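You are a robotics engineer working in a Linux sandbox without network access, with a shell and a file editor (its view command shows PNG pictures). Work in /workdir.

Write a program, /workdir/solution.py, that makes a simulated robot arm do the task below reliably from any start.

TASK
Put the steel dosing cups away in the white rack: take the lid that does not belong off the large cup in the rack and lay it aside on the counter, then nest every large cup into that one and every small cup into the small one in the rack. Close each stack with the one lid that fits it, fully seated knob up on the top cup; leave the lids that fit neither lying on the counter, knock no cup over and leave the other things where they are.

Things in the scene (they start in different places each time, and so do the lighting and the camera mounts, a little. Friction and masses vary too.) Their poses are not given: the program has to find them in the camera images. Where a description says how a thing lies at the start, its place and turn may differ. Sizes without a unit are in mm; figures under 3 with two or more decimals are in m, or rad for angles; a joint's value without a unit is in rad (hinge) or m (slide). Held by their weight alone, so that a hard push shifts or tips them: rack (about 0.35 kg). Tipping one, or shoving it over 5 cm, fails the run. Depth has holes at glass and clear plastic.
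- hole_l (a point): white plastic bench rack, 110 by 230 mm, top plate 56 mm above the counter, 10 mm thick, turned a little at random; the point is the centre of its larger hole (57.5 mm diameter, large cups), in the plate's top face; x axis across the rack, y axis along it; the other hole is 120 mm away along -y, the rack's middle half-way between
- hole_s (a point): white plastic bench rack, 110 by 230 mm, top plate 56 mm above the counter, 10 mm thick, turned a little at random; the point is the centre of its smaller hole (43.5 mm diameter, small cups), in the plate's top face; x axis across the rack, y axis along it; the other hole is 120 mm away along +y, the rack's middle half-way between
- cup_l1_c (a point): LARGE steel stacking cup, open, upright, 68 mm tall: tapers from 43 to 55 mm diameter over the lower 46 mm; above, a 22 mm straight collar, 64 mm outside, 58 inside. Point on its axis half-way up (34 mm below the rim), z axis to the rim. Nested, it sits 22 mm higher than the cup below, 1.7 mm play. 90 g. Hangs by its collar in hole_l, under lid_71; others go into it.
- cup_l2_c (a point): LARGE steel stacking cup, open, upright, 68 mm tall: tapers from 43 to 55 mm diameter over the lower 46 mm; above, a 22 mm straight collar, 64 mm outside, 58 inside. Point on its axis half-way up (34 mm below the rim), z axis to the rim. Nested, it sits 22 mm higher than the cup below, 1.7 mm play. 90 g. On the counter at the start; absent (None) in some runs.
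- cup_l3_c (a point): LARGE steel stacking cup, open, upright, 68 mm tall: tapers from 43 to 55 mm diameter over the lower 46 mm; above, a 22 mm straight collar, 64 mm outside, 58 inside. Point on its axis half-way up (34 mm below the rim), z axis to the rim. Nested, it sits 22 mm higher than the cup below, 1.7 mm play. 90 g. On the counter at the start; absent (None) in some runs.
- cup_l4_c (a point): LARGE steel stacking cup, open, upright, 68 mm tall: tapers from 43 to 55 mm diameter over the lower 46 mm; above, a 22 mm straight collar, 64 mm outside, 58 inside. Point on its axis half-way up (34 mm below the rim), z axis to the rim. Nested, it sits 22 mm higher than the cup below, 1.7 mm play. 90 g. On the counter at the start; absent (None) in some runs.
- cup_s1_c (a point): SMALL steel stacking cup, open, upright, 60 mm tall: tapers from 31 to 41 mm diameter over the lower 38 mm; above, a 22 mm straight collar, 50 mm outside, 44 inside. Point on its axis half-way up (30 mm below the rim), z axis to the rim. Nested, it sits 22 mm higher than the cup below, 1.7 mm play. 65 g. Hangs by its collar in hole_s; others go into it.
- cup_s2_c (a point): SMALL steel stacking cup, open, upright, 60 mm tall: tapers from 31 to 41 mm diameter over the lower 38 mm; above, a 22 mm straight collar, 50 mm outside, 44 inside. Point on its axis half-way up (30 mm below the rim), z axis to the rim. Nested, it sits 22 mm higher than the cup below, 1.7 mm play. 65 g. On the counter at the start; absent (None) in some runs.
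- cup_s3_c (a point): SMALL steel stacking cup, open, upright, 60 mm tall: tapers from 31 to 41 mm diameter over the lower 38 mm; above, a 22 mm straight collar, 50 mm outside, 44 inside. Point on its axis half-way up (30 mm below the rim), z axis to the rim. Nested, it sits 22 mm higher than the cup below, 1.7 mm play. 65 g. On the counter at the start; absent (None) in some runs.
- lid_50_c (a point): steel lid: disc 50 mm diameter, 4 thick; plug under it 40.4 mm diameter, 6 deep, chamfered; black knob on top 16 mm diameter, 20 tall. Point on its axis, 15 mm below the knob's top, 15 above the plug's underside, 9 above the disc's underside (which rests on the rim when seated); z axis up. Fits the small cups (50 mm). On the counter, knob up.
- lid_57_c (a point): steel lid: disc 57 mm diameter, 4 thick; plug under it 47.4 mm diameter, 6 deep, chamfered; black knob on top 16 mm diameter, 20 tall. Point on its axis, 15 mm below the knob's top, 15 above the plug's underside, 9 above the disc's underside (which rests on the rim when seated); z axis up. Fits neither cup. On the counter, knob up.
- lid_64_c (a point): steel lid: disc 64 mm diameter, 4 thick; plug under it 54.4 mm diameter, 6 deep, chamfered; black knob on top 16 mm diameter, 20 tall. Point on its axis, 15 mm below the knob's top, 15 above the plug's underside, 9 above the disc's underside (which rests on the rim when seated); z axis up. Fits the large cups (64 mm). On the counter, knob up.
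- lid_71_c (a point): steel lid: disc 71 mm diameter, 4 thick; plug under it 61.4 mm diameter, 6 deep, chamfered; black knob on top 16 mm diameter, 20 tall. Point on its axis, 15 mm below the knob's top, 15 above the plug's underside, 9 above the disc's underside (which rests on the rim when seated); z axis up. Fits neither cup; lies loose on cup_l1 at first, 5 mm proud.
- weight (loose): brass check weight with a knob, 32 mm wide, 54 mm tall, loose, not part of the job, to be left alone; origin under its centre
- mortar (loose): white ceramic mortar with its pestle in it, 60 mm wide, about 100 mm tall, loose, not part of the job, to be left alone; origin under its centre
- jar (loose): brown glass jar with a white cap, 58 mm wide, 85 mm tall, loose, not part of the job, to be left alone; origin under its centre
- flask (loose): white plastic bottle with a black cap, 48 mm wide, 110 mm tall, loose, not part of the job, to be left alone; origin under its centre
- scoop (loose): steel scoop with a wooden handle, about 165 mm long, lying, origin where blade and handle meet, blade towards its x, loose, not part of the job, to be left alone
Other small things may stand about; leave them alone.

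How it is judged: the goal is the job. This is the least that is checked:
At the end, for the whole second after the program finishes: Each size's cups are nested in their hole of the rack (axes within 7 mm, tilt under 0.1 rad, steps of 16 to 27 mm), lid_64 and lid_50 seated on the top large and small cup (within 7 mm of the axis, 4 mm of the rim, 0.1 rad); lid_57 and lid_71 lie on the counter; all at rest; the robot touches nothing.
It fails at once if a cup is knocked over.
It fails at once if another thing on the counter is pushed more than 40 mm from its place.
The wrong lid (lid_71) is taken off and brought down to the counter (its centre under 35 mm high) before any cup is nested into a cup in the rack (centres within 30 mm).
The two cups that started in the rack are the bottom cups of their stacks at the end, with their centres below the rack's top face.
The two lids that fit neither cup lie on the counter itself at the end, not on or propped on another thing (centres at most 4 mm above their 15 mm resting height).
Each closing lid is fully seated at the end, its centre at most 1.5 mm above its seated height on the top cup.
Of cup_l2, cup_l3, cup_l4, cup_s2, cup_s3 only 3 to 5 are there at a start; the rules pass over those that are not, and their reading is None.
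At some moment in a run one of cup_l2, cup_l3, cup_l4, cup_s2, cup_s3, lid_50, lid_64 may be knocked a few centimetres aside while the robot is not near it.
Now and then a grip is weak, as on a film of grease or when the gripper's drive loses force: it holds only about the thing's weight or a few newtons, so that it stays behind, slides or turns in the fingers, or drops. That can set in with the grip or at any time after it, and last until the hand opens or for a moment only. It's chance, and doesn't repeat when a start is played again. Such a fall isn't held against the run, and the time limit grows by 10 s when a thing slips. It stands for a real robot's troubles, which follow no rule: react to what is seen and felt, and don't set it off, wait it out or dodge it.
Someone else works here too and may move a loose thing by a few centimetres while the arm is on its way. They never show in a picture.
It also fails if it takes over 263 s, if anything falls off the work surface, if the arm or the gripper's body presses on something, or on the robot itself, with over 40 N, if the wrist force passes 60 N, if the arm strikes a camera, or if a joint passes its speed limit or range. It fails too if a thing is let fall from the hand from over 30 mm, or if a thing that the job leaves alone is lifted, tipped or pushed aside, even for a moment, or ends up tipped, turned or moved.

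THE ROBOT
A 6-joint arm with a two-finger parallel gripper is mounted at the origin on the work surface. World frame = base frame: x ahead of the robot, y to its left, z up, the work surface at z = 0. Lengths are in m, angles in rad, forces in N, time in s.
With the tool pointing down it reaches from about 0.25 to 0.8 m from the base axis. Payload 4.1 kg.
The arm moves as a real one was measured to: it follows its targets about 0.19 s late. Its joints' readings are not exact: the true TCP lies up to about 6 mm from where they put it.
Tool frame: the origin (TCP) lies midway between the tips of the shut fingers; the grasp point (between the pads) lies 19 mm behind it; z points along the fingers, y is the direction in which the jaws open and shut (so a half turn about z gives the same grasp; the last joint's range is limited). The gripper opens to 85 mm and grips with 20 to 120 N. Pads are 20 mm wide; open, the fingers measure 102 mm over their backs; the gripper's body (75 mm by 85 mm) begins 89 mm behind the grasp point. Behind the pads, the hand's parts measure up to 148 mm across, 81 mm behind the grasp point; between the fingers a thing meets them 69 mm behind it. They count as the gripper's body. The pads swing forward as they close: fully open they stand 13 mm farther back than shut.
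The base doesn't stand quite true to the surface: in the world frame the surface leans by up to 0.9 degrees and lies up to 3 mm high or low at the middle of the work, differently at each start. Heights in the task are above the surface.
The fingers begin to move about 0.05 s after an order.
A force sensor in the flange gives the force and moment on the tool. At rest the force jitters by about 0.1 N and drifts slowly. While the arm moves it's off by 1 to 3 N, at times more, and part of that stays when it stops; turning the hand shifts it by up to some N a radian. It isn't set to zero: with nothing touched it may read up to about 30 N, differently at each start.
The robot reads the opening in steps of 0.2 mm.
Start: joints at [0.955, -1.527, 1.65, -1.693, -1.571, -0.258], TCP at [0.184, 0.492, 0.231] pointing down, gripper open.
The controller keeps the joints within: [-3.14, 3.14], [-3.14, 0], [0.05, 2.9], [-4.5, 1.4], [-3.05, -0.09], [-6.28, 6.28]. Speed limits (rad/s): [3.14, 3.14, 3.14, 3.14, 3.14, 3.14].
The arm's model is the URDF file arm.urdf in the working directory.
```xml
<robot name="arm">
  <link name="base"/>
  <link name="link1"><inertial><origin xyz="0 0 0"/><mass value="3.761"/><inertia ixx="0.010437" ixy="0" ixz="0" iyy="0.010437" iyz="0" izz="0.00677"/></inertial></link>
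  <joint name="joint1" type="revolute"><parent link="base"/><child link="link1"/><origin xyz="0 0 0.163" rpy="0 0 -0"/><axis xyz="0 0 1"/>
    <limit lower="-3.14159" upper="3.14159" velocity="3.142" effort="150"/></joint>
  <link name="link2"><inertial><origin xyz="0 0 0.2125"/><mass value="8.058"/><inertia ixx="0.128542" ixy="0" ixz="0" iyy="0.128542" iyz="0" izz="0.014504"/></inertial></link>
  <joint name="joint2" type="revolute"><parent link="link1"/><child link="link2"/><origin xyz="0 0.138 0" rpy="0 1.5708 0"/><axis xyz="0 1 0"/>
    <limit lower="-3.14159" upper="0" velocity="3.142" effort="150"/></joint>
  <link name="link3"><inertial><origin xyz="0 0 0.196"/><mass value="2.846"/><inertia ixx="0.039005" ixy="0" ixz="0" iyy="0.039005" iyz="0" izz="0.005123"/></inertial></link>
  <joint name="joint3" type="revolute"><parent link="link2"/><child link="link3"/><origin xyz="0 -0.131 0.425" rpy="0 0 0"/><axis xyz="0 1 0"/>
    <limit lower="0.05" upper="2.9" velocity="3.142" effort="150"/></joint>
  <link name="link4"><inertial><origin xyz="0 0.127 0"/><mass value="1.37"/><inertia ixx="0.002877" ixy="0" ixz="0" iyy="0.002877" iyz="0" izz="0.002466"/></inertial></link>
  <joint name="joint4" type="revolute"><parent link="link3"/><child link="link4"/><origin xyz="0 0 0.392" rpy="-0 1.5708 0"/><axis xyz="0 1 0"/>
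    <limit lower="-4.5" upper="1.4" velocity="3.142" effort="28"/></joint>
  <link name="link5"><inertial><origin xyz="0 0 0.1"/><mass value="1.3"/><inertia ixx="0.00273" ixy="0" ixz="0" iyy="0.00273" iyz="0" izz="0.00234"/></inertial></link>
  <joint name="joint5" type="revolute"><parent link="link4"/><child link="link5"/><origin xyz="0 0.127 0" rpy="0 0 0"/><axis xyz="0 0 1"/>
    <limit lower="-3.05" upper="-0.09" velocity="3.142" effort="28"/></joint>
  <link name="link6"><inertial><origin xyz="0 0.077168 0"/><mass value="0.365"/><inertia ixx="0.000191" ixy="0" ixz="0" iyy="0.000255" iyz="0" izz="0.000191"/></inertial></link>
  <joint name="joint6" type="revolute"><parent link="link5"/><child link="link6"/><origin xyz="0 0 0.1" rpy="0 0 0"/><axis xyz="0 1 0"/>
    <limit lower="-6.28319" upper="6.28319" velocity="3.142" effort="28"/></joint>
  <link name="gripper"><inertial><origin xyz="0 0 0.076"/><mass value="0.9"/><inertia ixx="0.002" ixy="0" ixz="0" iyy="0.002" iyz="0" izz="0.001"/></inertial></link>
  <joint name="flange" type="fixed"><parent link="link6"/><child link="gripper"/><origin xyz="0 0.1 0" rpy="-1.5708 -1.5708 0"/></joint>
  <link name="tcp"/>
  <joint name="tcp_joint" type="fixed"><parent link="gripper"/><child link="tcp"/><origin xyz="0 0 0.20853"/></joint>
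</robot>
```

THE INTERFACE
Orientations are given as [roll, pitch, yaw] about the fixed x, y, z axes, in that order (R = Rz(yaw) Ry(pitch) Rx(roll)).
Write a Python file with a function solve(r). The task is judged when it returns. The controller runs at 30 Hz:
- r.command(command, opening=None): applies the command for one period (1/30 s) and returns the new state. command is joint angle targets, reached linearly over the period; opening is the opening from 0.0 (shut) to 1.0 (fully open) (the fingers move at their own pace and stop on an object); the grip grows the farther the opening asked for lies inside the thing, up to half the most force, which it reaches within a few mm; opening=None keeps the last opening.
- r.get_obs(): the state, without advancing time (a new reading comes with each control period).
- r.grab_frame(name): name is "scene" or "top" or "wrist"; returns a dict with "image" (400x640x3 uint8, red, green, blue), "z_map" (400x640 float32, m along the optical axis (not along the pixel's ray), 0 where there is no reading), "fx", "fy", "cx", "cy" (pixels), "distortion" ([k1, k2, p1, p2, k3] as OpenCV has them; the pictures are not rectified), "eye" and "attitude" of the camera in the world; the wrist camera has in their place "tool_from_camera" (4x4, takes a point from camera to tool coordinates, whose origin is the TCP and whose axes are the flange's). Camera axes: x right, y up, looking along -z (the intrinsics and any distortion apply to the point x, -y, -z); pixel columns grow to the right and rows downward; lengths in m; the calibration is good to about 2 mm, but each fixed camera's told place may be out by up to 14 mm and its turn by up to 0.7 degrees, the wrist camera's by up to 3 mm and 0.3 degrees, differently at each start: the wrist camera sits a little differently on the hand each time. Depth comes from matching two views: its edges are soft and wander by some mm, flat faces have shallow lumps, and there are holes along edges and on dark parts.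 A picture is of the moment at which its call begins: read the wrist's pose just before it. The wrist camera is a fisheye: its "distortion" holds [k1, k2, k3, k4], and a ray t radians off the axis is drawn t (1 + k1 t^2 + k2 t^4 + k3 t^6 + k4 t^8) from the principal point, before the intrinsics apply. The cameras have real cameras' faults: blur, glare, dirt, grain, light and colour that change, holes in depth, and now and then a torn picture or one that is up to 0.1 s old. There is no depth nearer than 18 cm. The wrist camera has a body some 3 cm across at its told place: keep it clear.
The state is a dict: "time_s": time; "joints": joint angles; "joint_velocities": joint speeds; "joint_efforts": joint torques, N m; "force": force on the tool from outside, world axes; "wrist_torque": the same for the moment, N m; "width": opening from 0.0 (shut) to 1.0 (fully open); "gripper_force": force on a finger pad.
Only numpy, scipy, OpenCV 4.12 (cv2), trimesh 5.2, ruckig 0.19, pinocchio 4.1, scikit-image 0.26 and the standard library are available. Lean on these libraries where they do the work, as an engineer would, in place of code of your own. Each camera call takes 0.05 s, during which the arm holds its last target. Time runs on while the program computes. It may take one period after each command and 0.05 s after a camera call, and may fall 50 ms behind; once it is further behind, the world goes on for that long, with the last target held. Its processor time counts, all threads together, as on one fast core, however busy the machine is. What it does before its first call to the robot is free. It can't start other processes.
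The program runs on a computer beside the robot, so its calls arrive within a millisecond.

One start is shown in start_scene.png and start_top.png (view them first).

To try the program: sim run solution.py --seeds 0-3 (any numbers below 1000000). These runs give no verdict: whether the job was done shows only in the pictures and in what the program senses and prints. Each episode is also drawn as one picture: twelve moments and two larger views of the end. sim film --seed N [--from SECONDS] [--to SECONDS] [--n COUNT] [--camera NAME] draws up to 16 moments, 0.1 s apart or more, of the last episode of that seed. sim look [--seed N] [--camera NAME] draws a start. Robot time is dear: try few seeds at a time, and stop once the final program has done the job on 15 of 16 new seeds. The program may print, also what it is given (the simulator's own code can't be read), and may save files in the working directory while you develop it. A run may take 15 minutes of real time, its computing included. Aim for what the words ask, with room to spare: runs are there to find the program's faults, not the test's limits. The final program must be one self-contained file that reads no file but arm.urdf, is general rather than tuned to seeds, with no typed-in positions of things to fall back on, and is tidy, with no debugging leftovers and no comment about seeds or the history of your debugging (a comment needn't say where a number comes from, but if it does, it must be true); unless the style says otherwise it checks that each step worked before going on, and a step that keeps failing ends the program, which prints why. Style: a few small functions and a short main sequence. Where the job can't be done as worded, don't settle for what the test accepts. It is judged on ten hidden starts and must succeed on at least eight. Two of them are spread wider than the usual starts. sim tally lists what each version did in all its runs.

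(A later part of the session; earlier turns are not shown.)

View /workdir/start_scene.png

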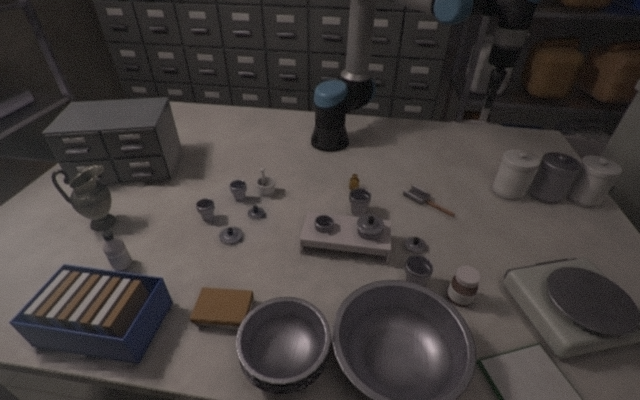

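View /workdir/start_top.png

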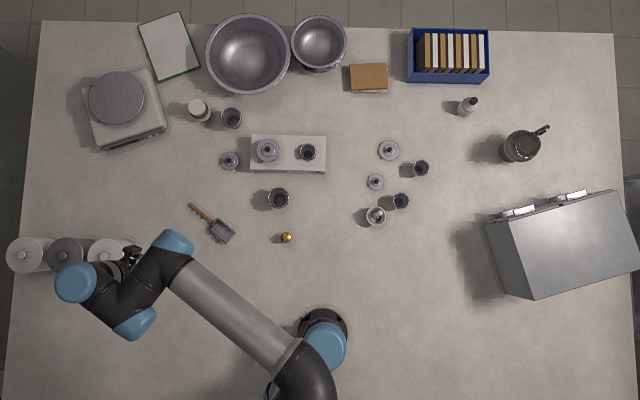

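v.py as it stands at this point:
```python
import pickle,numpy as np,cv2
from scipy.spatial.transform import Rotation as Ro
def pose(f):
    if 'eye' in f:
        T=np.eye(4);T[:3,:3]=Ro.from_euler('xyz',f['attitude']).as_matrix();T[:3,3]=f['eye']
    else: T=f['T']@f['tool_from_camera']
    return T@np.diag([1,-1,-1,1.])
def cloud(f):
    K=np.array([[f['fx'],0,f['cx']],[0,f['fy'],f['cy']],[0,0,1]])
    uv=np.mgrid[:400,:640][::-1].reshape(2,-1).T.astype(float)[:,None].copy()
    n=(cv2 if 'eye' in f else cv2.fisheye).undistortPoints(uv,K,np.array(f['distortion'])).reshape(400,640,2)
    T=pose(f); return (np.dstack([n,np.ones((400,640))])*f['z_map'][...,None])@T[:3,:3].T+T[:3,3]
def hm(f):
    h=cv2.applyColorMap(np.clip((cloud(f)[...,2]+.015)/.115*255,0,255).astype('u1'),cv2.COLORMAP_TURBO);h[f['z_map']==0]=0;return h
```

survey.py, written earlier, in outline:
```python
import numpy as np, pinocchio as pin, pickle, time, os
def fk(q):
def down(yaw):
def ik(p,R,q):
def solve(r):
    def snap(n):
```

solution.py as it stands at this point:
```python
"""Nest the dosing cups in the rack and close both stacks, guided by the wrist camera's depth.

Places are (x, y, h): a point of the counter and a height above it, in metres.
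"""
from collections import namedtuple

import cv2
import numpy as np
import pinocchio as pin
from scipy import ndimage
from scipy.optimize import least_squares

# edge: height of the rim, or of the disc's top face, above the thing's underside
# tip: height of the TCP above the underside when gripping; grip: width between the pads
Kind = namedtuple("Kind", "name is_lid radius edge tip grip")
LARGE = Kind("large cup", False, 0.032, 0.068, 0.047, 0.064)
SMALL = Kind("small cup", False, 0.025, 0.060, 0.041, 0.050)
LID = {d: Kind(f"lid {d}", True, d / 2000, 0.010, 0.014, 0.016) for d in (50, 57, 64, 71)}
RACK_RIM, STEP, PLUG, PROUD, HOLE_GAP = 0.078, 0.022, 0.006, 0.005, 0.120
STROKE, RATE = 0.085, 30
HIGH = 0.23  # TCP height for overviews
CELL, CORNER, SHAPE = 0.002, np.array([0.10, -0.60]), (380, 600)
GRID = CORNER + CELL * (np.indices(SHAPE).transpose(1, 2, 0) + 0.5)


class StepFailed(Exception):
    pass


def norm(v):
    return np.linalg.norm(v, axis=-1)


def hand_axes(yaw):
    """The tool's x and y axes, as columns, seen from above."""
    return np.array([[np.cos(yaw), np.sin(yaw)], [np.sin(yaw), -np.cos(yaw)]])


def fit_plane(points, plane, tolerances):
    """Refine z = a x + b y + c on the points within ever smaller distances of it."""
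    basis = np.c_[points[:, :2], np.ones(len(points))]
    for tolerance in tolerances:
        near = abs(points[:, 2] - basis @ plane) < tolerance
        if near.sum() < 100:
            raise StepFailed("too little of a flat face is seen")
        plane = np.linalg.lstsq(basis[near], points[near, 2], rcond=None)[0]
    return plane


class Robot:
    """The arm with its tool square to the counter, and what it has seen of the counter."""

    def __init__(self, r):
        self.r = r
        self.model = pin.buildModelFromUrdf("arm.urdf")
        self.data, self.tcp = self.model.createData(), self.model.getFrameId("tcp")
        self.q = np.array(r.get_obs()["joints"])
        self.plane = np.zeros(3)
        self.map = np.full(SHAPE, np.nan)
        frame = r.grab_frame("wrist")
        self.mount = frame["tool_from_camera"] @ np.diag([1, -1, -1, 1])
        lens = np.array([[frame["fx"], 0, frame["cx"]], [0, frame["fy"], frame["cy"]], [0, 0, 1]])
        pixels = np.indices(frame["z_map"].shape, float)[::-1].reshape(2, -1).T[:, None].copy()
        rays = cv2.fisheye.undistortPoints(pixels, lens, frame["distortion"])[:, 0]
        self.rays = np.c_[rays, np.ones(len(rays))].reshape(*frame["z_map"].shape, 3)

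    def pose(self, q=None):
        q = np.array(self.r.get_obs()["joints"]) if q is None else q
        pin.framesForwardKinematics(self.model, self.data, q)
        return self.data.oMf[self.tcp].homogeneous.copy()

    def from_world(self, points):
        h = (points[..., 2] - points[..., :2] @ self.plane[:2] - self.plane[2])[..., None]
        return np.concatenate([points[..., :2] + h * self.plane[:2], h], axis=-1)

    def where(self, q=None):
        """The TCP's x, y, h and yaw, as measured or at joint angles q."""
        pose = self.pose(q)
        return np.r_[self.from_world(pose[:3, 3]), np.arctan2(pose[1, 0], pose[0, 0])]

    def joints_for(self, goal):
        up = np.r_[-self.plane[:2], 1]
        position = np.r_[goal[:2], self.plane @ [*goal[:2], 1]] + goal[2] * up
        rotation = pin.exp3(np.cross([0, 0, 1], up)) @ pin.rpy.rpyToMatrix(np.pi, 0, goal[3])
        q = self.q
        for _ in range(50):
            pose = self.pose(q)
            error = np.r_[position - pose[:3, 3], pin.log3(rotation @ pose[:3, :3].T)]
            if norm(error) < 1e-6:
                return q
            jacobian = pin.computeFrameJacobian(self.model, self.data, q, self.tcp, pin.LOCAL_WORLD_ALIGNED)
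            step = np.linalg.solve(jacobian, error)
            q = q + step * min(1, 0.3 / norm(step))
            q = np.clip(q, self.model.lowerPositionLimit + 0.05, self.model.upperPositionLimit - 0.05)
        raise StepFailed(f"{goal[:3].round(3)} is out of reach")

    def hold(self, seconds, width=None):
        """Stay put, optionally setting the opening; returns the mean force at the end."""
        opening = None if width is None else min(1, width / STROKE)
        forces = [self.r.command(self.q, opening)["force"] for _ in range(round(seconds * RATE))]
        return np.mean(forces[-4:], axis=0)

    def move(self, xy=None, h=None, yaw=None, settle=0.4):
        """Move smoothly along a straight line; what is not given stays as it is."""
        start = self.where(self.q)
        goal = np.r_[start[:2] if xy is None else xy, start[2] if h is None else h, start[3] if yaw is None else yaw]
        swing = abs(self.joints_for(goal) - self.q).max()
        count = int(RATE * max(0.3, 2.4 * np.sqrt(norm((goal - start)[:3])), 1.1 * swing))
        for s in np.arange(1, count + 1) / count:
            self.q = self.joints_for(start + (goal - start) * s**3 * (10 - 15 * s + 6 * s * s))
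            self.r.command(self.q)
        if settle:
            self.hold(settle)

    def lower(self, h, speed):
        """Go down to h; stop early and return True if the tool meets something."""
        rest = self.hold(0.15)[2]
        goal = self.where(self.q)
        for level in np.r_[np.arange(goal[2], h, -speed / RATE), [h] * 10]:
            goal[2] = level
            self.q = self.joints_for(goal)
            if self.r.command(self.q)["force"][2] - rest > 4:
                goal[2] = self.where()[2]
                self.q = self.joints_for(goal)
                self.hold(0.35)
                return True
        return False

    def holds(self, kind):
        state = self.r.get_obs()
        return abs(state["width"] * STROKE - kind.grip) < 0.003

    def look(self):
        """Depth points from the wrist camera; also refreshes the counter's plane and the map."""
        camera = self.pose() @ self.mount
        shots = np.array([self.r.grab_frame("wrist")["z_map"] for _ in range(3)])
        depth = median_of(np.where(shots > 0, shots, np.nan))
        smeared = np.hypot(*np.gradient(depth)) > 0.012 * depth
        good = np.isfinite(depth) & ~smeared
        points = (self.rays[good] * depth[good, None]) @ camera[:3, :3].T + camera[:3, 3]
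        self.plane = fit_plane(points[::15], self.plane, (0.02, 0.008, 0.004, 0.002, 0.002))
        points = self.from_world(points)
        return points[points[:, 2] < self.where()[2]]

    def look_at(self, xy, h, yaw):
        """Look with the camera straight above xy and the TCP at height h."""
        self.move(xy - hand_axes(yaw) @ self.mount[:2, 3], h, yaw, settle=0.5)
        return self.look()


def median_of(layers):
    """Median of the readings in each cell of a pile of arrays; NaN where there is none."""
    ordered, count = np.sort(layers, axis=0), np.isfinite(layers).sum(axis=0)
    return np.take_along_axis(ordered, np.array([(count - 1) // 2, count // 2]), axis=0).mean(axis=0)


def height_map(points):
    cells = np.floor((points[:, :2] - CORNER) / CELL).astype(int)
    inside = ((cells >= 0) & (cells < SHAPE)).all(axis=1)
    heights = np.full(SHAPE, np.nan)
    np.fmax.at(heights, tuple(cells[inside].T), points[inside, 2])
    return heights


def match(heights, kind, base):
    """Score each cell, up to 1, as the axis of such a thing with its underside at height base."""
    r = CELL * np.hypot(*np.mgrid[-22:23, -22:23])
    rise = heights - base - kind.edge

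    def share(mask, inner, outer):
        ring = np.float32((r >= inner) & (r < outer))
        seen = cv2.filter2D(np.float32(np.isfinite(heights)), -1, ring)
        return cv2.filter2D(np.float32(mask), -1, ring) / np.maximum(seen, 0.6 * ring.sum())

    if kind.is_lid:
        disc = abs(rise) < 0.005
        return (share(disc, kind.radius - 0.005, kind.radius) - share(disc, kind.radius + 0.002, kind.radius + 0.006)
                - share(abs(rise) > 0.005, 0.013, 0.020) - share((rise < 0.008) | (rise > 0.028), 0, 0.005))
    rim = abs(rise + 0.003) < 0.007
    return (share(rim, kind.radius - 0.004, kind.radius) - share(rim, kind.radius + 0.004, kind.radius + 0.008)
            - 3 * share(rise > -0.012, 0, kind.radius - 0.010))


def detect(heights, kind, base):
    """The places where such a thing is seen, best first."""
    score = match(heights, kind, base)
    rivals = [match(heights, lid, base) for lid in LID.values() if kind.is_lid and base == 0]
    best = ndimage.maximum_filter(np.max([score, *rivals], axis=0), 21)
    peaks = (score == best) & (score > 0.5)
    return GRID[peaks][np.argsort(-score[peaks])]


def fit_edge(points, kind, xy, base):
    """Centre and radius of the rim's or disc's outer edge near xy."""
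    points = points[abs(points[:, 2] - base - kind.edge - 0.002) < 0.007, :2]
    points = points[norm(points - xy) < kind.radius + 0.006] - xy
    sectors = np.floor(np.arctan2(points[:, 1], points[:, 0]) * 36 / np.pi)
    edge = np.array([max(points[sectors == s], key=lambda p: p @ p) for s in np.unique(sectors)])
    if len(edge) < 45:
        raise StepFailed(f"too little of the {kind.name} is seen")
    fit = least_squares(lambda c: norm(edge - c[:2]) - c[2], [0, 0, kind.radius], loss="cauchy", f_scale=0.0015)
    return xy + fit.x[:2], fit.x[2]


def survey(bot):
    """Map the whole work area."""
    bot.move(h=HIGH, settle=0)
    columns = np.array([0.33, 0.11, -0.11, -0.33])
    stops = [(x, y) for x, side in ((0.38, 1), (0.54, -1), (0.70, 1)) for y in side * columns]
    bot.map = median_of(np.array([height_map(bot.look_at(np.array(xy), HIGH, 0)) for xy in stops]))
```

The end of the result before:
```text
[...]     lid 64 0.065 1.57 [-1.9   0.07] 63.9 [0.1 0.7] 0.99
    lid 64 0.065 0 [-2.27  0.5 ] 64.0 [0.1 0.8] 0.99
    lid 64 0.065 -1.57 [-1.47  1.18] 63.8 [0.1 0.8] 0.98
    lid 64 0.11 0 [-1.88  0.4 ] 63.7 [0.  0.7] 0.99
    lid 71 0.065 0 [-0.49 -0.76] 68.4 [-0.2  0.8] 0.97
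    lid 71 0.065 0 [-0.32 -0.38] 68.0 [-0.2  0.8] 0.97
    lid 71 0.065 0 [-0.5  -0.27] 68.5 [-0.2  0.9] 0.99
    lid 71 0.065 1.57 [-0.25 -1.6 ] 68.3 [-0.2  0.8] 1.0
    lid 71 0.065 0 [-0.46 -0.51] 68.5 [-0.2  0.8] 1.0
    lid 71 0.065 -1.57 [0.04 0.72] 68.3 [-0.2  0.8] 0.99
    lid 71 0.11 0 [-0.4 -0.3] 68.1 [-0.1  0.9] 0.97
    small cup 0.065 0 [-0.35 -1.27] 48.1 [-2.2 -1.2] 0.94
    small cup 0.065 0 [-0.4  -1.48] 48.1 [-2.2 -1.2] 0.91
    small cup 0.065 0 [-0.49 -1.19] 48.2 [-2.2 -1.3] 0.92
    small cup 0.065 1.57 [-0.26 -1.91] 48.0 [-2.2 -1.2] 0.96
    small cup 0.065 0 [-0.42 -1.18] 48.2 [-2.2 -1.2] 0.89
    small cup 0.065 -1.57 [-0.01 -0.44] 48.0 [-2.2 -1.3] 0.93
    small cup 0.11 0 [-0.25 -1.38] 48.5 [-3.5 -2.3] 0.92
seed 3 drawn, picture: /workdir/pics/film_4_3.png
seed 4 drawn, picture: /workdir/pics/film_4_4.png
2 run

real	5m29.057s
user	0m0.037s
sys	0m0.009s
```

```bash
cd /workdir; cat >> v.py <<'E'
def mapim(M,top=.1):
    im=cv2.applyColorMap(np.clip((np.nan_to_num(M)+.015)/(top+.015)*255,0,255).astype('u1'),cv2.COLORMAP_TURBO);im[np.isnan(M)]=0
    return cv2.resize(im[::-1,::-1],None,fx=2,fy=2,interpolation=0)
E
python3 -c "
from v import *
cv2.imwrite('m.png',np.vstack([mapim(np.load(f'd/{d}/map.npy')) for d in ('r228942','r237915')]))"; ls -l --time-style=full-iso d/r237915 | awk '{print $7,$9}' | sed -n '2,12p;140,145p'
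```

View /workdir/m.png

```text
06:06:31.749580134 0000_0.1.pk
06:06:38.051265264 0001_2.0.pk
06:06:38.778770981 0002_2.0.pk
06:06:39.505430537 0003_2.1.pk
06:06:45.589666633 0004_3.8.pk
06:06:46.244559354 0005_3.8.pk
06:06:46.966416000 0006_3.9.pk
06:06:52.563678785 0007_5.5.pk
06:06:53.237992604 0008_5.5.pk
06:06:53.893342825 0009_5.6.pk
06:06:59.984227559 0010_7.2.pk
```

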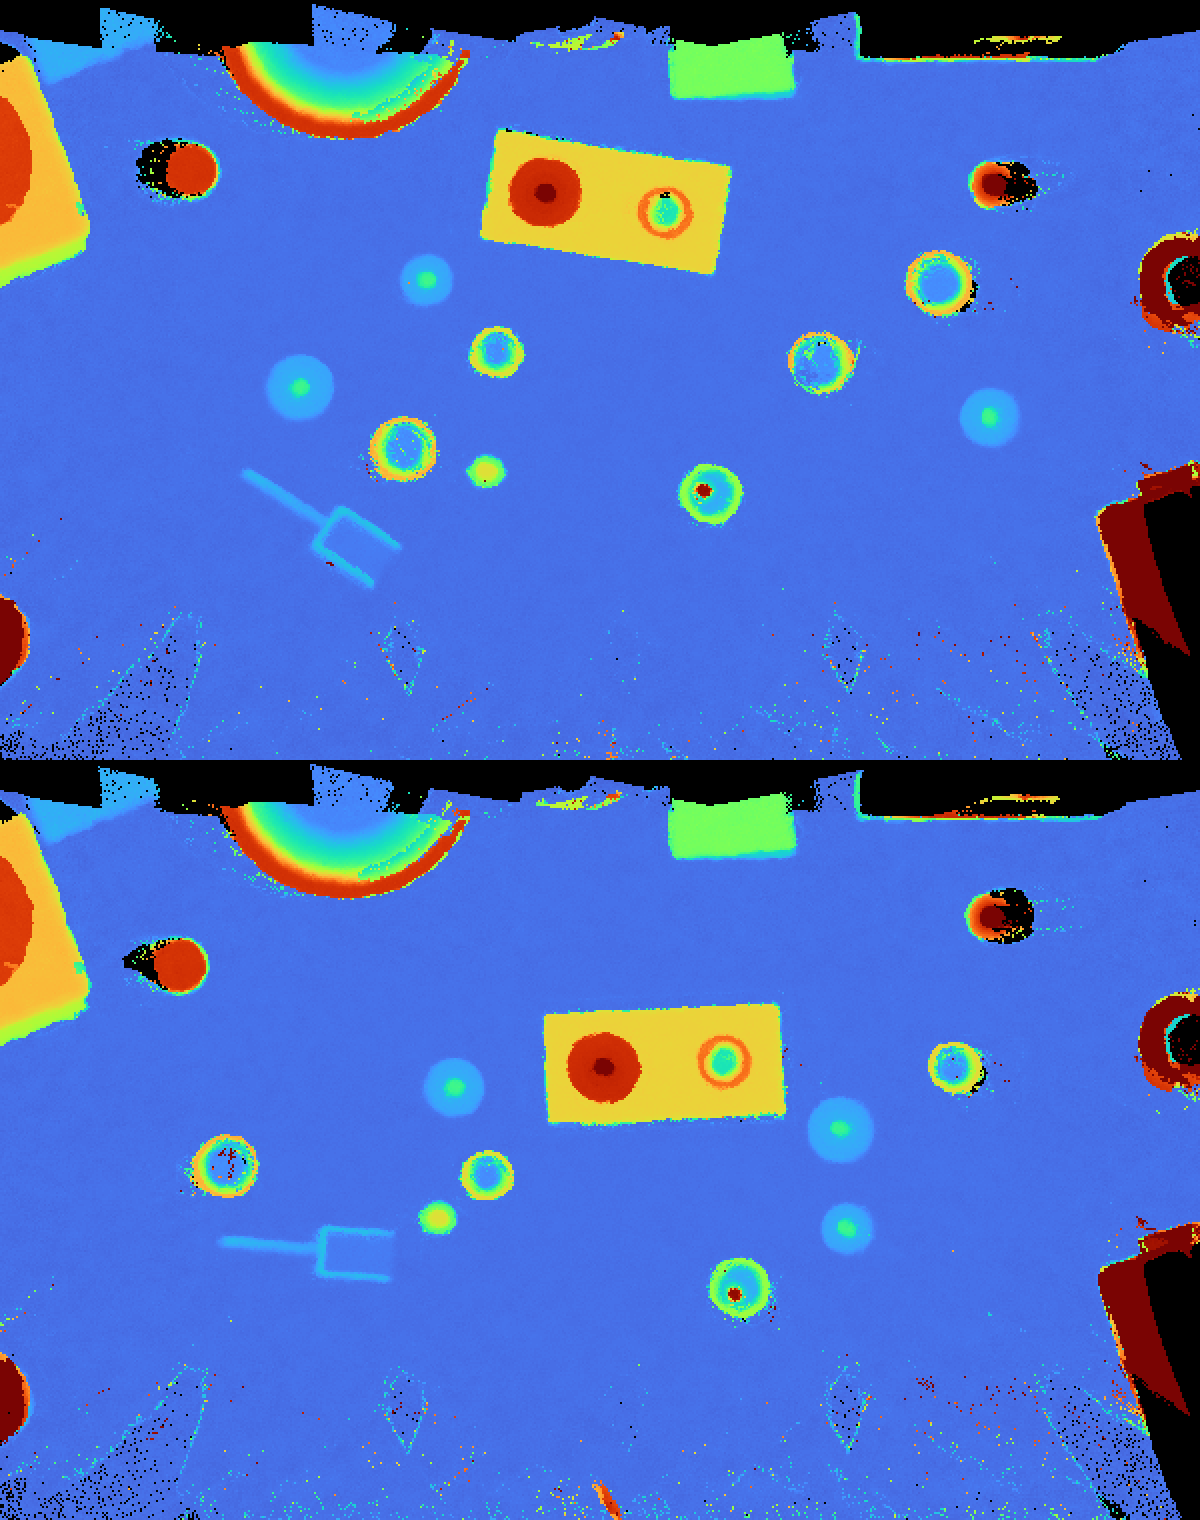

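```bash
cd /workdir; python3 - <<'E'
s=open('solution.py').read()
s=s.replace('0.068, 0.047,','0.068, 0.044,').replace('0.060, 0.041,','0.060, 0.039,')
s=s.replace("        self.map = np.full(SHAPE, np.nan)\n","        self.map = np.full(SHAPE, np.nan)\n        self.load = None\n")
s=s.replace("from collections import namedtuple\n","from collections import namedtuple\nfrom dataclasses import dataclass\n")
s=s.replace("RACK_RIM, STEP, PLUG, PROUD, HOLE_GAP = 0.078, 0.022, 0.006, 0.005, 0.120","RACK_RIM, STEP, PLUG, PROUD = 0.078, 0.022, 0.006, 0.005")
s=s.replace('''def norm(v):''','''@dataclass
class Stack:
    cup: Kind
    lid: Kind
    xy: np.ndarray
    rim: float = RACK_RIM


def norm(v):''')
a=s.index('    def holds(');b=s.index('def median_of')
s=s[:a]+'''    def holds_load(self):
        return bool(self.load) and abs(self.r.get_obs()["width"] * STROKE - self.load.grip) < 0.003

    def check_load(self):
        if self.load and not self.holds_load():
            raise StepFailed(f"the {self.load.name} is not in the fingers")

    def safe_height(self, a, b):
        """TCP height at which hand and load clear all that is on or near the way from a to b."""
        way = np.zeros(SHAPE, np.uint8)
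        cv2.line(way, cell_of(a)[::-1].tolist(), cell_of(b)[::-1].tolist(), 1, round(0.18 / CELL))
        return np.nan_to_num(self.map[way > 0]).max() + 0.03 + (self.load.tip if self.load else 0)

    def travel(self, xy, h, yaw):
        """Go over the things on the counter to xy, ending at height h or as low as is safe."""
        here = self.where(self.q)
        safe, h = self.safe_height(here[:2], xy), max(h, self.safe_height(xy, xy))
        if here[2] < safe - 0.005:
            self.move(h=safe, settle=0.1)
        self.check_load()
        if h < safe - 0.005:
            self.move(xy, safe, yaw, settle=0)
        self.move(xy, h, yaw)
        self.check_load()

    def depth_points(self):
        """The wrist camera's depth as world points, and which of them are clear of hand and load."""
        pose = self.pose()
        depth = self.r.grab_frame("wrist")["z_map"]
        points = (self.rays * depth[..., None]) @ self.mount[:3, :3].T + self.mount[:3, 3]
        blind, _ = ndimage.label(points[..., 2] < 0.02 + (self.load.tip if self.load else 0))
        hand = ndimage.maximum_filter(np.isin(blind, blind[-1]) & (blind > 0), 17)
        depth = np.where(depth > 0, depth, np.nan)
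        sharp = np.hypot(*np.gradient(depth)) < 0.012 * depth
        return points[sharp] @ pose[:3, :3].T + pose[:3, 3], ~hand[sharp]

    def look(self, xy, h, yaw=0):
        """Places seen from straight above xy; also refreshes the counter's plane and the map there."""
        self.travel(xy - hand_axes(yaw) @ self.mount[:2, 3], h, yaw)
        points, clear = self.depth_points()
        self.plane = fit_plane(points[clear][::15], self.plane, (0.02, 0.008, 0.004, 0.002, 0.002))
        points = self.from_world(points)
        heights = height_map(points[clear])
        fresh = np.isfinite(heights) & (norm(GRID - xy) < 0.12)
        self.map[fresh] = heights[fresh]
        return points, heights


def cell_of(xy):
    return np.floor((xy - CORNER) / CELL).astype(int)


'''+s[s.index('def height_map'):]
s=s.replace("np.floor((points[:, :2] - CORNER) / CELL).astype(int)","cell_of(points[:, :2])").replace("settle=0.4)","settle=0.5)")
s=s[:s.index('def survey')]+'''def survey(bot):
    """Map the whole work area."""
    bot.move(h=HIGH, settle=0)
    columns = np.copysign(1, bot.where()[1]) * np.array([0.33, 0.11, -0.11, -0.33])
    stops = np.array([(x, y) for x, side in ((0.38, 1), (0.54, -1), (0.70, 1)) for y in side * columns])
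    views = np.ma.masked_invalid([bot.look(xy, HIGH)[1] for xy in stops])
    bot.map = np.ma.median(views, axis=0).filled(np.nan)


def find(bot, kind, bases):
    """Where the map, renewed if need be, has such a thing at one of the given heights."""
    for renew in (False, True):
        if renew:
            survey(bot)
        for base in bases:
            for xy in detect(bot.map, kind, base):
                return xy, base
    raise StepFailed(f"no upright {kind.name} is to be seen")


def locate(bot, kind, xy, base, yaw=0):
    """The exact centre of a thing last seen at xy, following it if it has moved."""
    h = base + kind.edge + 0.09
    for _ in range(4):
        points, heights = bot.look(xy, h, yaw)
        near = [p for p in detect(heights, kind, base) if norm(p - xy) < 0.1]
        if near:
            aim, xy = xy, min(near, key=lambda p: norm(p - xy))
            if norm(xy - aim) < 0.008:
                return fit_edge(points, kind, xy, base)[0]
        elif h == HIGH:
            break
        h = base + kind.edge + 0.09 if near else HIGH
    raise StepFailed(f"the {kind.name} is no longer where it was")


def grasp_yaw(bot, kind, xy, base):
    """The smallest turn of the hand that leaves the open fingers room beside the neighbours."""
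    distance, rise = norm(GRID - xy), ndimage.median_filter(np.nan_to_num(bot.map), 3) - base - kind.tip
    others = (distance > kind.radius + 0.006) & (distance < 0.12) & (rise > -0.007)
    reach = (kind.grip + GAPE) / 2 + 0.009 + np.clip(rise[others] / 2, 0, 0.023)

    def room(yaw):
        u, v = abs((GRID[others] - xy) @ hand_axes(yaw)).T
        return np.hypot(np.maximum(u - 0.012 - np.clip(rise[others] / 4, 0, 0.026), 0), np.maximum(v - reach, 0)).min(initial=0.02)

    yaw = max(np.radians(np.arange(-90, 91, 10)), key=lambda yaw: room(yaw) - 0.002 * abs(yaw))
    if room(yaw) < 0.002:
        raise StepFailed(f"there is no room for the fingers around the {kind.name}")
    return yaw


def calibrate(bot, stack):
    """Correct the camera's offset on the hand: it reverses when the hand is turned half round."""
    a, b = (locate(bot, stack.cup, stack.xy, stack.rim - stack.cup.edge, yaw) for yaw in (-np.pi / 2, np.pi / 2))
    if norm(b - a) > 0.014:
        raise StepFailed("two views of the rack disagree")
    bot.mount[:2, 3] -= (b - a) / 2 @ hand_axes(np.pi / 2)
    print('cal',(b-a)*500) #DBG


def pick(bot, kind, xy, base):
    """Grip a cup by its collar, or a lid by its knob, and lift it clear."""
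    bot.hold(0.1, STROKE)
    xy = locate(bot, kind, xy, base)
    yaw = grasp_yaw(bot, kind, xy, base)
    bot.hold(0.1, kind.grip + GAPE)
    bot.move(xy, yaw=yaw, settle=0)
    bot.move(h=base + kind.tip + 0.022, settle=0.25)
    if bot.lower(base + kind.tip, 0.03):
        raise StepFailed(f"the fingers met something on the way down to the {kind.name}")
    bot.hold(0.6, kind.grip - 0.012)
    print(f"{bot.r.get_obs()['time_s']:.1f} pick",kind.name,xy.round(3),round(yaw,2),round(bot.r.get_obs()['width']*85,1),round(bot.r.get_obs()['gripper_force'])) #DBG
    bot.load = kind
    bot.check_load()
    bot.move(h=base + kind.tip + 0.025, settle=0.2)
    bot.check_load()
    gone = norm(GRID - xy) < kind.radius + 0.006
    bot.map[gone] = base


def set_down(bot, xy, base):
    """Lower the load at xy until it rests, its underside due at height base, and let go."""
    kind = bot.load
    seat = base + kind.tip
    bot.move(xy, settle=0.1)
    bot.move(h=seat + 0.02, settle=0.25)
    bot.check_load()
    if not bot.lower(seat - 0.006, 0.012):
        raise StepFailed(f"the {kind.name} found nothing to rest on")
    print(f"{bot.r.get_obs()['time_s']:.1f} rest",kind.name,round((bot.where()[2]-seat)*1e3,1)) #DBG
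    bot.hold(0.5, kind.grip + GAPE)
    bot.load = None
    bot.move(h=seat + 0.055, settle=0)
    bot.map[norm(GRID - xy) < kind.radius] = seat + 0.025


def lay_aside(bot):
    """Put the load down on a free patch of counter nearby and check that it is there."""
    kind = bot.load
    room = CELL * ndimage.distance_transform_edt(ndimage.median_filter(abs(bot.map) < 0.005, 3))
    score = np.minimum(room, 0.085) - 0.05 * norm(GRID - bot.where()[:2])
    handy = (GRID[..., 0] > 0.33) & (abs(GRID[..., 1]) < 0.35) & (norm(GRID) < 0.7)
    xy = GRID[handy][score[handy].argmax()]
    _, heights = bot.look(xy, 0.15)
    if (heights[norm(GRID - xy) < kind.radius + 0.02] > 0.006).sum() > 10:
        raise StepFailed("the patch of counter is not free")
    set_down(bot, xy, 0)
    locate(bot, kind, xy, 0)


def read_stack(bot, stack):
    """Measure the centre and the height of the stack's top rim."""
    for _ in range(3):
        points, heights = bot.look(stack.xy, stack.rim + 0.06)
        near = norm(GRID - stack.xy) < 0.05
        scores = {rim: match(heights, stack.cup, rim - stack.cup.edge)[near] for rim in RACK_RIM + STEP * np.arange(4)}
        rim = max(scores, key=lambda rim: scores[rim].max())
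        if scores[rim].max() > 0.5:
            aim, stack.xy, stack.rim = stack.xy, GRID[near][scores[rim].argmax()], rim
            if norm(stack.xy - aim) < 0.008:
                stack.xy = fit_edge(points, stack.cup, stack.xy, rim - stack.cup.edge)[0]
                print('  stack',round(rim,3),((stack.xy-aim)*1e3).round(1),scores[rim].max().round(2)) #DBG
                return points
    raise StepFailed(f"the top {stack.cup.name} in the rack does not sit level and open")


def nest(bot, stack, xy):
    pick(bot, stack.cup, xy, 0)
    read_stack(bot, stack)
    rim = stack.rim + STEP
    set_down(bot, stack.xy, rim - stack.cup.edge)
    read_stack(bot, stack)
    if abs(stack.rim - rim) > STEP / 2:
        raise StepFailed(f"the {stack.cup.name} is not on its stack")


def is_closed(bot, stack):
    """Whether the lid's disc lies level on the stack's rim."""
    points, _ = bot.look(stack.xy, stack.rim + 0.07)
    points = points - [*stack.xy, stack.rim - PLUG + stack.lid.edge]
    r = norm(points[:, :2])
    disc = points[(r > 0.013) & (r < stack.lid.radius - 0.005) & (abs(points[:, 2]) < 0.01)]
    if len(disc) < 300:
        return False
    plane = fit_plane(disc, np.zeros(3), (0.01, 0.003))
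    print('  lid plane',len(disc),plane.round(4)) #DBG
    return norm(plane[:2]) < 0.04 and abs(plane[2]) < 0.0015


def close(bot, stack):
    seat = stack.rim - PLUG
    pick(bot, stack.lid, *find(bot, stack.lid, [0, seat + 0.003]))
    read_stack(bot, stack)
    set_down(bot, stack.xy, stack.rim - PLUG)
    if not is_closed(bot, stack):
        raise StepFailed(f"the {stack.lid.name} is not fully seated")


def uncover(bot):
    xy, base = find(bot, LID[71], [RACK_RIM - PLUG + PROUD, 0])
    if base > 0:
        pick(bot, LID[71], xy, base)
        lay_aside(bot)


def nest_all(bot, stacks):
    surveyed = False
    while True:
        cups = [(stack, xy) for stack in stacks for xy in detect(bot.map, stack.cup, 0)]
        if cups:
            nest(bot, *cups[0])
        elif surveyed:
            return
        else:
            survey(bot)
        surveyed = not cups


def insist(step, bot, *args):
    """Run a step, freeing the hand and trying again when it fails."""
    for _ in range(5):
        try:
            if bot.holds_load():
                lay_aside(bot)
            elif bot.load:
                bot.hold(0.5, bot.load.grip + GAPE)
                bot.load = None
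            return step(bot, *args)
        except StepFailed as trouble:
            print(f"{step.__name__} at {bot.r.get_obs()['time_s']:.0f} s: {trouble}")
    raise StepFailed(f"{step.__name__} keeps failing")


def find_stacks(bot):
    small = Stack(SMALL, LID[50], find(bot, SMALL, [RACK_RIM - SMALL.edge])[0])
    large = Stack(LARGE, LID[64], find(bot, LID[71], [RACK_RIM - PLUG + PROUD])[0])
    return small, large


def solve(r):
    bot = Robot(r)
    try:
        stacks = insist(find_stacks, bot)
        insist(calibrate, bot, stacks[0])
        insist(uncover, bot)
        insist(nest_all, bot, stacks)
        for stack in stacks:
            insist(close, bot, stack)
        print("Done: both stacks are nested and closed.")
    except StepFailed as trouble:
        print(f"Stopped: {trouble}.")
'''
s=s.replace("STROKE, RATE = 0.085, 30","STROKE, RATE = 0.085, 30\nGAPE = 0.020  # how much wider than a thing the fingers open")
open('solution.py','w').write(s)
E
cat solution.py hook.py > dev.py; time sim run dev.py --seeds 3-4
```

```text
seed 3: ran (58.69 s, 0.61 s of it while the program computed)
  peaks (forces smoothed over 0.04 s; joint_speed as a share of its limit): {'wrist_N': 2.75, 'joint_speed': 0.54}; upsets: ['cup_l2 was moved 25 mm at 7.5 s', 'lid_64 knocked at 32.2 s']
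  printed:
    d/r228942
    cal [-0.3620425  -1.24866234]
    33.3 pick lid 71 [0.668 0.054] 0.0 10.1 62
    uncover at 33 s: the lid 71 is not in the fingers
    39.2 pick lid 71 [0.668 0.055] 0.0 10.1 62
    uncover at 39 s: the lid 71 is not in the fingers
    45.1 pick lid 71 [0.668 0.055] 0.0 10.1 62
    uncover at 45 s: the lid 71 is not in the fingers
    51.1 pick lid 71 [0.668 0.055] 0.0 15.5 4
    uncover at 52 s: the lid 71 is not in the fingers
    57.4 pick lid 71 [0.668 0.055] 0.0 10.1 62
    uncover at 57 s: the lid 71 is not in the fingers
    Stopped: uncover keeps failing.
seed 4: ran (58.19 s, 0.68 s of it while the program computed)
  peaks (forces smoothed over 0.04 s; joint_speed as a share of its limit): {'wrist_N': 2.9, 'joint_speed': 0.54}
  printed:
    d/r237915
    cal [-0.14146754 -0.78259975]
    33.2 pick lid 71 [ 0.553 -0.003] 0.0 10.8 61
    uncover at 33 s: the lid 71 is not in the fingers
    39.1 pick lid 71 [ 0.553 -0.003] 0.0 10.8 61
    uncover at 39 s: the lid 71 is not in the fingers
    45.0 pick lid 71 [ 0.553 -0.004] 0.0 10.8 61
    uncover at 45 s: the lid 71 is not in the fingers
    51.0 pick lid 71 [ 0.553 -0.004] 0.0 10.8 61
    uncover at 51 s: the lid 71 is not in the fingers
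    56.9 pick lid 71 [ 0.553 -0.004] 0.0 10.8 61
    uncover at 57 s: the lid 71 is not in the fingers
    Stopped: uncover keeps failing.
seed 3 drawn, picture: /workdir/pics/film_6_3.png
seed 4 drawn, picture: /workdir/pics/film_6_4.png
2 run

real	3m52.745s
user	0m0.035s
sys	0m0.009s
```

```bash
cd /workdir; cat > lg.py <<'E'
import pickle,sys,numpy as np
from survey import fk
L=pickle.load(open(f'd/{sys.argv[1]}/log','rb'));a,b=map(float,sys.argv[2:4]);st=int(sys.argv[4]) if len(sys.argv)>4 else 1
for q,o,x in [l for l in L if a<=l[2]['time_s']<=b][::st]:
    print(f"{x['time_s']:.2f} cmdz {fk(q)[2,3]*1e3:.1f}",(fk(x['joints'])[:3,3]*1e3).round(1),o and round(o*85,1),f"w {x['width']*85:.1f} g {x['gripper_force']:.1f}",x['force'].round(1),x['wrist_torque'].round(2))
E
python3 lg.py r228942 32.5 34 2;echo; python3 lg.py r228942 50.4 52.4 2; sim film --seed 3 --from 32.5 --to 33.4 --n 4 --camera wrist
```

```text
32.52 cmdz 98.1 [665.6  53.5  99.4] None w 35.9 g 0.0 [ 4.  -2.4  0.3] [-0.05 -0.02 -0.01]
32.59 cmdz 98.1 [665.7  53.5  98.7] None w 35.9 g 0.0 [ 4.1 -2.3  0.3] [-0.05 -0.02 -0.01]
32.66 cmdz 98.1 [665.7  53.5  98.4] None w 35.9 g 0.0 [ 4.1 -2.2  0.4] [-0.06 -0.03 -0.01]
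32.73 cmdz 98.1 [665.7  53.5  98.2] 4.0 w 35.9 g 0.0 [ 4.1 -2.2  0.9] [-0.06 -0.03 -0.01]
32.79 cmdz 98.1 [665.7  53.5  98.2] 4.0 w 30.0 g 0.0 [ 4.  -1.9  1.1] [-0.06 -0.04 -0.01]
32.86 cmdz 98.1 [665.7  53.5  98.1] 4.0 w 20.2 g 0.0 [ 4.3 -1.9  0.8] [-0.06 -0.05 -0.01]
32.92 cmdz 98.1 [665.8  53.5  98.2] 4.0 w 11.1 g 51.9 [ 3.2 -2.3  5.4] [-0.1   0.28 -0.01]
32.99 cmdz 98.1 [665.8  53.5  98.3] 4.0 w 10.1 g 62.0 [ 3.7 -2.2  3.4] [-0.1   0.16 -0.02]
33.06 cmdz 98.1 [665.8  53.5  98.4] 4.0 w 10.1 g 62.0 [ 3.8 -2.   3.3] [-0.09  0.15  0.  ]
33.12 cmdz 98.1 [665.8  53.5  98.3] 4.0 w 10.1 g 62.0 [ 3.5 -1.9  3.3] [-0.1   0.14  0.01]
33.19 cmdz 98.1 [665.8  53.5  98.3] 4.0 w 10.1 g 62.0 [ 3.3 -2.3  3.2] [-0.1   0.15 -0.01]
33.26 cmdz 98.1 [665.8  53.5  98.3] 4.0 w 10.1 g 62.0 [ 3.6 -2.1  3.8] [-0.09  0.15 -0.01]
33.33 cmdz 98.1 [665.8  53.5  98.3] 36.0 w 10.1 g 62.0 [ 3.8 -1.9  3.4] [-0.09  0.15 -0.02]
33.39 cmdz 98.1 [665.8  53.5  98.2] 36.0 w 16.2 g 0.3 [ 4.3 -1.9  0.9] [-0.07 -0.04 -0.01]
33.46 cmdz 98.1 [665.7  53.5  98.1] 36.0 w 26.1 g 0.0 [ 4.2 -2.3  0.8] [-0.06 -0.05 -0.02]
33.52 cmdz 98.1 [665.7  53.5  98.1] 36.0 w 35.2 g 0.0 [ 4.7 -2.2  0.9] [-0.06 -0.03 -0.01]
33.59 cmdz 98.1 [665.7  53.5  98.1] 36.0 w 35.9 g 0.0 [ 4.5 -1.9  0.7] [-0.05 -0.04 -0.  ]
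33.66 cmdz 98.1 [665.7  53.5  98.1] 36.0 w 35.9 g 0.0 [ 4.3 -2.   0.7] [-0.06 -0.04 -0.02]
33.73 cmdz 98.1 [665.7  53.5  98.1] 36.0 w 35.9 g 0.0 [ 4.3 -2.3  0.8] [-0.05 -0.03 -0.01]
33.79 cmdz 98.1 [665.7  53.5  98.1] 36.0 w 35.9 g 0.0 [ 4.3 -2.3  0.7] [-0.06 -0.03 -0.  ]
33.86 cmdz 98.1 [665.7  53.5  98.1] 85 w 37.4 g 0.0 [ 4.4 -2.   1. ] [-0.06 -0.04 -0.02]
33.92 cmdz 98.3 [665.7  53.5  98.1] None w 47.0 g 0.0 [ 4.3 -2.2  0.7] [-0.06 -0.04 -0.01]
33.99 cmdz 100.9 [665.7  53.5  98.1] None w 56.8 g 0.0 [ 4.1 -2.   0.6] [-0.06 -0.04 -0.01]

50.42 cmdz 98.1 [666.   54.4  98.4] None w 35.9 g 0.0 [ 4.8 -1.5  0.8] [-0.05 -0.03 -0.01]
50.49 cmdz 98.1 [666.1  54.4  98.3] 4.0 w 35.9 g 0.0 [ 4.8 -1.6  0.7] [-0.06 -0.04 -0.01]
50.56 cmdz 98.1 [666.1  54.4  98.2] 4.0 w 30.0 g 0.0 [ 4.5 -1.8  0.9] [-0.04 -0.05 -0.01]
50.62 cmdz 98.1 [666.1  54.4  98.2] 4.0 w 20.2 g 0.0 [ 4.7 -2.   0.6] [-0.06 -0.05 -0.  ]
50.69 cmdz 98.1 [666.1  54.4  98.2] 4.0 w 11.1 g 51.8 [ 3.3 -1.8  4.4] [-0.11  0.27 -0.02]
50.76 cmdz 98.1 [666.2  54.4  98.4] 4.0 w 10.1 g 62.1 [ 3.6 -2.1  2.9] [-0.09  0.14 -0.  ]
50.83 cmdz 98.1 [666.2  54.4  98.4] 4.0 w 10.1 g 62.1 [ 3.9 -1.9  2.9] [-0.09  0.14 -0.  ]
50.89 cmdz 98.1 [666.2  54.4  98.4] 4.0 w 10.1 g 62.1 [ 3.9 -1.5  3. ] [-0.09  0.15  0.01]
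50.96 cmdz 98.1 [666.1  54.4  98.2] 4.0 w 15.2 g 5.9 [ 4.4 -1.8  0.9] [-0.1  -0.07  0.01]
51.02 cmdz 98.1 [666.1  54.4  98.2] 4.0 w 15.2 g 5.1 [ 4.8 -1.8  0.7] [-0.11 -0.05  0.  ]
51.09 cmdz 98.4 [666.1  54.4  98.2] None w 15.5 g 3.5 [ 4.5 -1.7  0.6] [-0.08 -0.06 -0.01]
51.16 cmdz 101.4 [666.1  54.4  98.2] None w 15.5 g 3.5 [ 4.7 -2.1  0.8] [-0.09 -0.08 -0.  ]
51.23 cmdz 108.6 [665.9  54.4  98.9] None w 15.5 g 3.4 [ 4.6 -1.9 -0.9] [-0.1  -0.04  0.01]
51.29 cmdz 116.7 [665.8  54.3 101.5] None w 15.5 g 3.1 [ 4.9 -1.5 -1.6] [-0.1  -0.03 -0.  ]
51.36 cmdz 122.0 [665.7  54.3 106.4] None w 15.2 g 3.8 [ 4.2 -1.7 -1. ] [-0.09 -0.02 -0.  ]
51.42 cmdz 123.1 [665.8  54.2 112.3] None w 14.0 g 0.0 [ 4.7 -1.2  0.8] [-0.05 -0.03  0.01]
51.49 cmdz 123.1 [665.8  54.2 117.2] None w 4.2 g 0.0 [ 4.6 -2.3  0.3] [-0.06 -0.03 -0.02]
51.56 cmdz 123.1 [665.7  54.2 120.2] None w 3.9 g 0.0 [ 5.1 -0.8  0. ] [-0.05 -0.03  0.  ]
51.62 cmdz 123.1 [665.6  54.2 121.7] None w 3.9 g 0.0 [ 4.2 -1.2 -0.8] [-0.05 -0.03  0.  ]
51.69 cmdz 123.1 [665.6  54.2 122.4] 36.0 w 5.4 g 0.0 [ 4.2 -2.  -0.4] [-0.05 -0.02 -0.01]
51.76 cmdz 123.1 [665.5  54.2 122.8] 36.0 w 14.8 g 0.0 [ 4.2 -1.9 -0.4] [-0.06 -0.02 -0.02]
51.83 cmdz 123.1 [665.5  54.2 123. ] 36.0 w 24.8 g 0.0 [ 4.2 -1.5 -0.6] [-0.03 -0.03 -0.02]
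51.89 cmdz 123.1 [665.5  54.2 123.1] 36.0 w 34.7 g 0.0 [ 4.4 -1.9 -0.6] [-0.04 -0.04 -0.01]
51.96 cmdz 123.1 [665.5  54.2 123.1] 36.0 w 35.9 g 0.0 [ 4.6 -1.6 -0.5] [-0.05 -0.02 -0.  ]
52.02 cmdz 123.1 [665.5  54.2 123.1] 36.0 w 35.9 g 0.0 [ 4.3 -1.8 -0.6] [-0.05 -0.02 -0.  ]
52.09 cmdz 123.1 [665.5  54.2 123.1] 36.0 w 35.9 g 0.0 [ 4.6 -1.8 -0.6] [-0.05 -0.04 -0.01]
52.16 cmdz 123.1 [665.5  54.2 123.1] 85 w 35.9 g 0.0 [ 4.7 -1.5 -0.7] [-0.06 -0.04 -0.01]
52.23 cmdz 123.1 [665.5  54.2 123.1] 85 w 42.0 g 0.0 [ 4.4 -1.9 -0.5] [-0.06 -0.02 -0.02]
52.29 cmdz 124.5 [665.5  54.2 123.1] None w 51.9 g 0.0 [ 4.5 -1.6 -0.3] [-0.05 -0.02 -0.02]
52.36 cmdz 130.2 [665.4  54.2 123.4] None w 61.7 g 0.0 [ 4.2 -1.9 -1. ] [-0.06 -0.03 -0.02]
picture: /workdir/pics/part_0_3.png
```

View /workdir/pics/part_0_3.png

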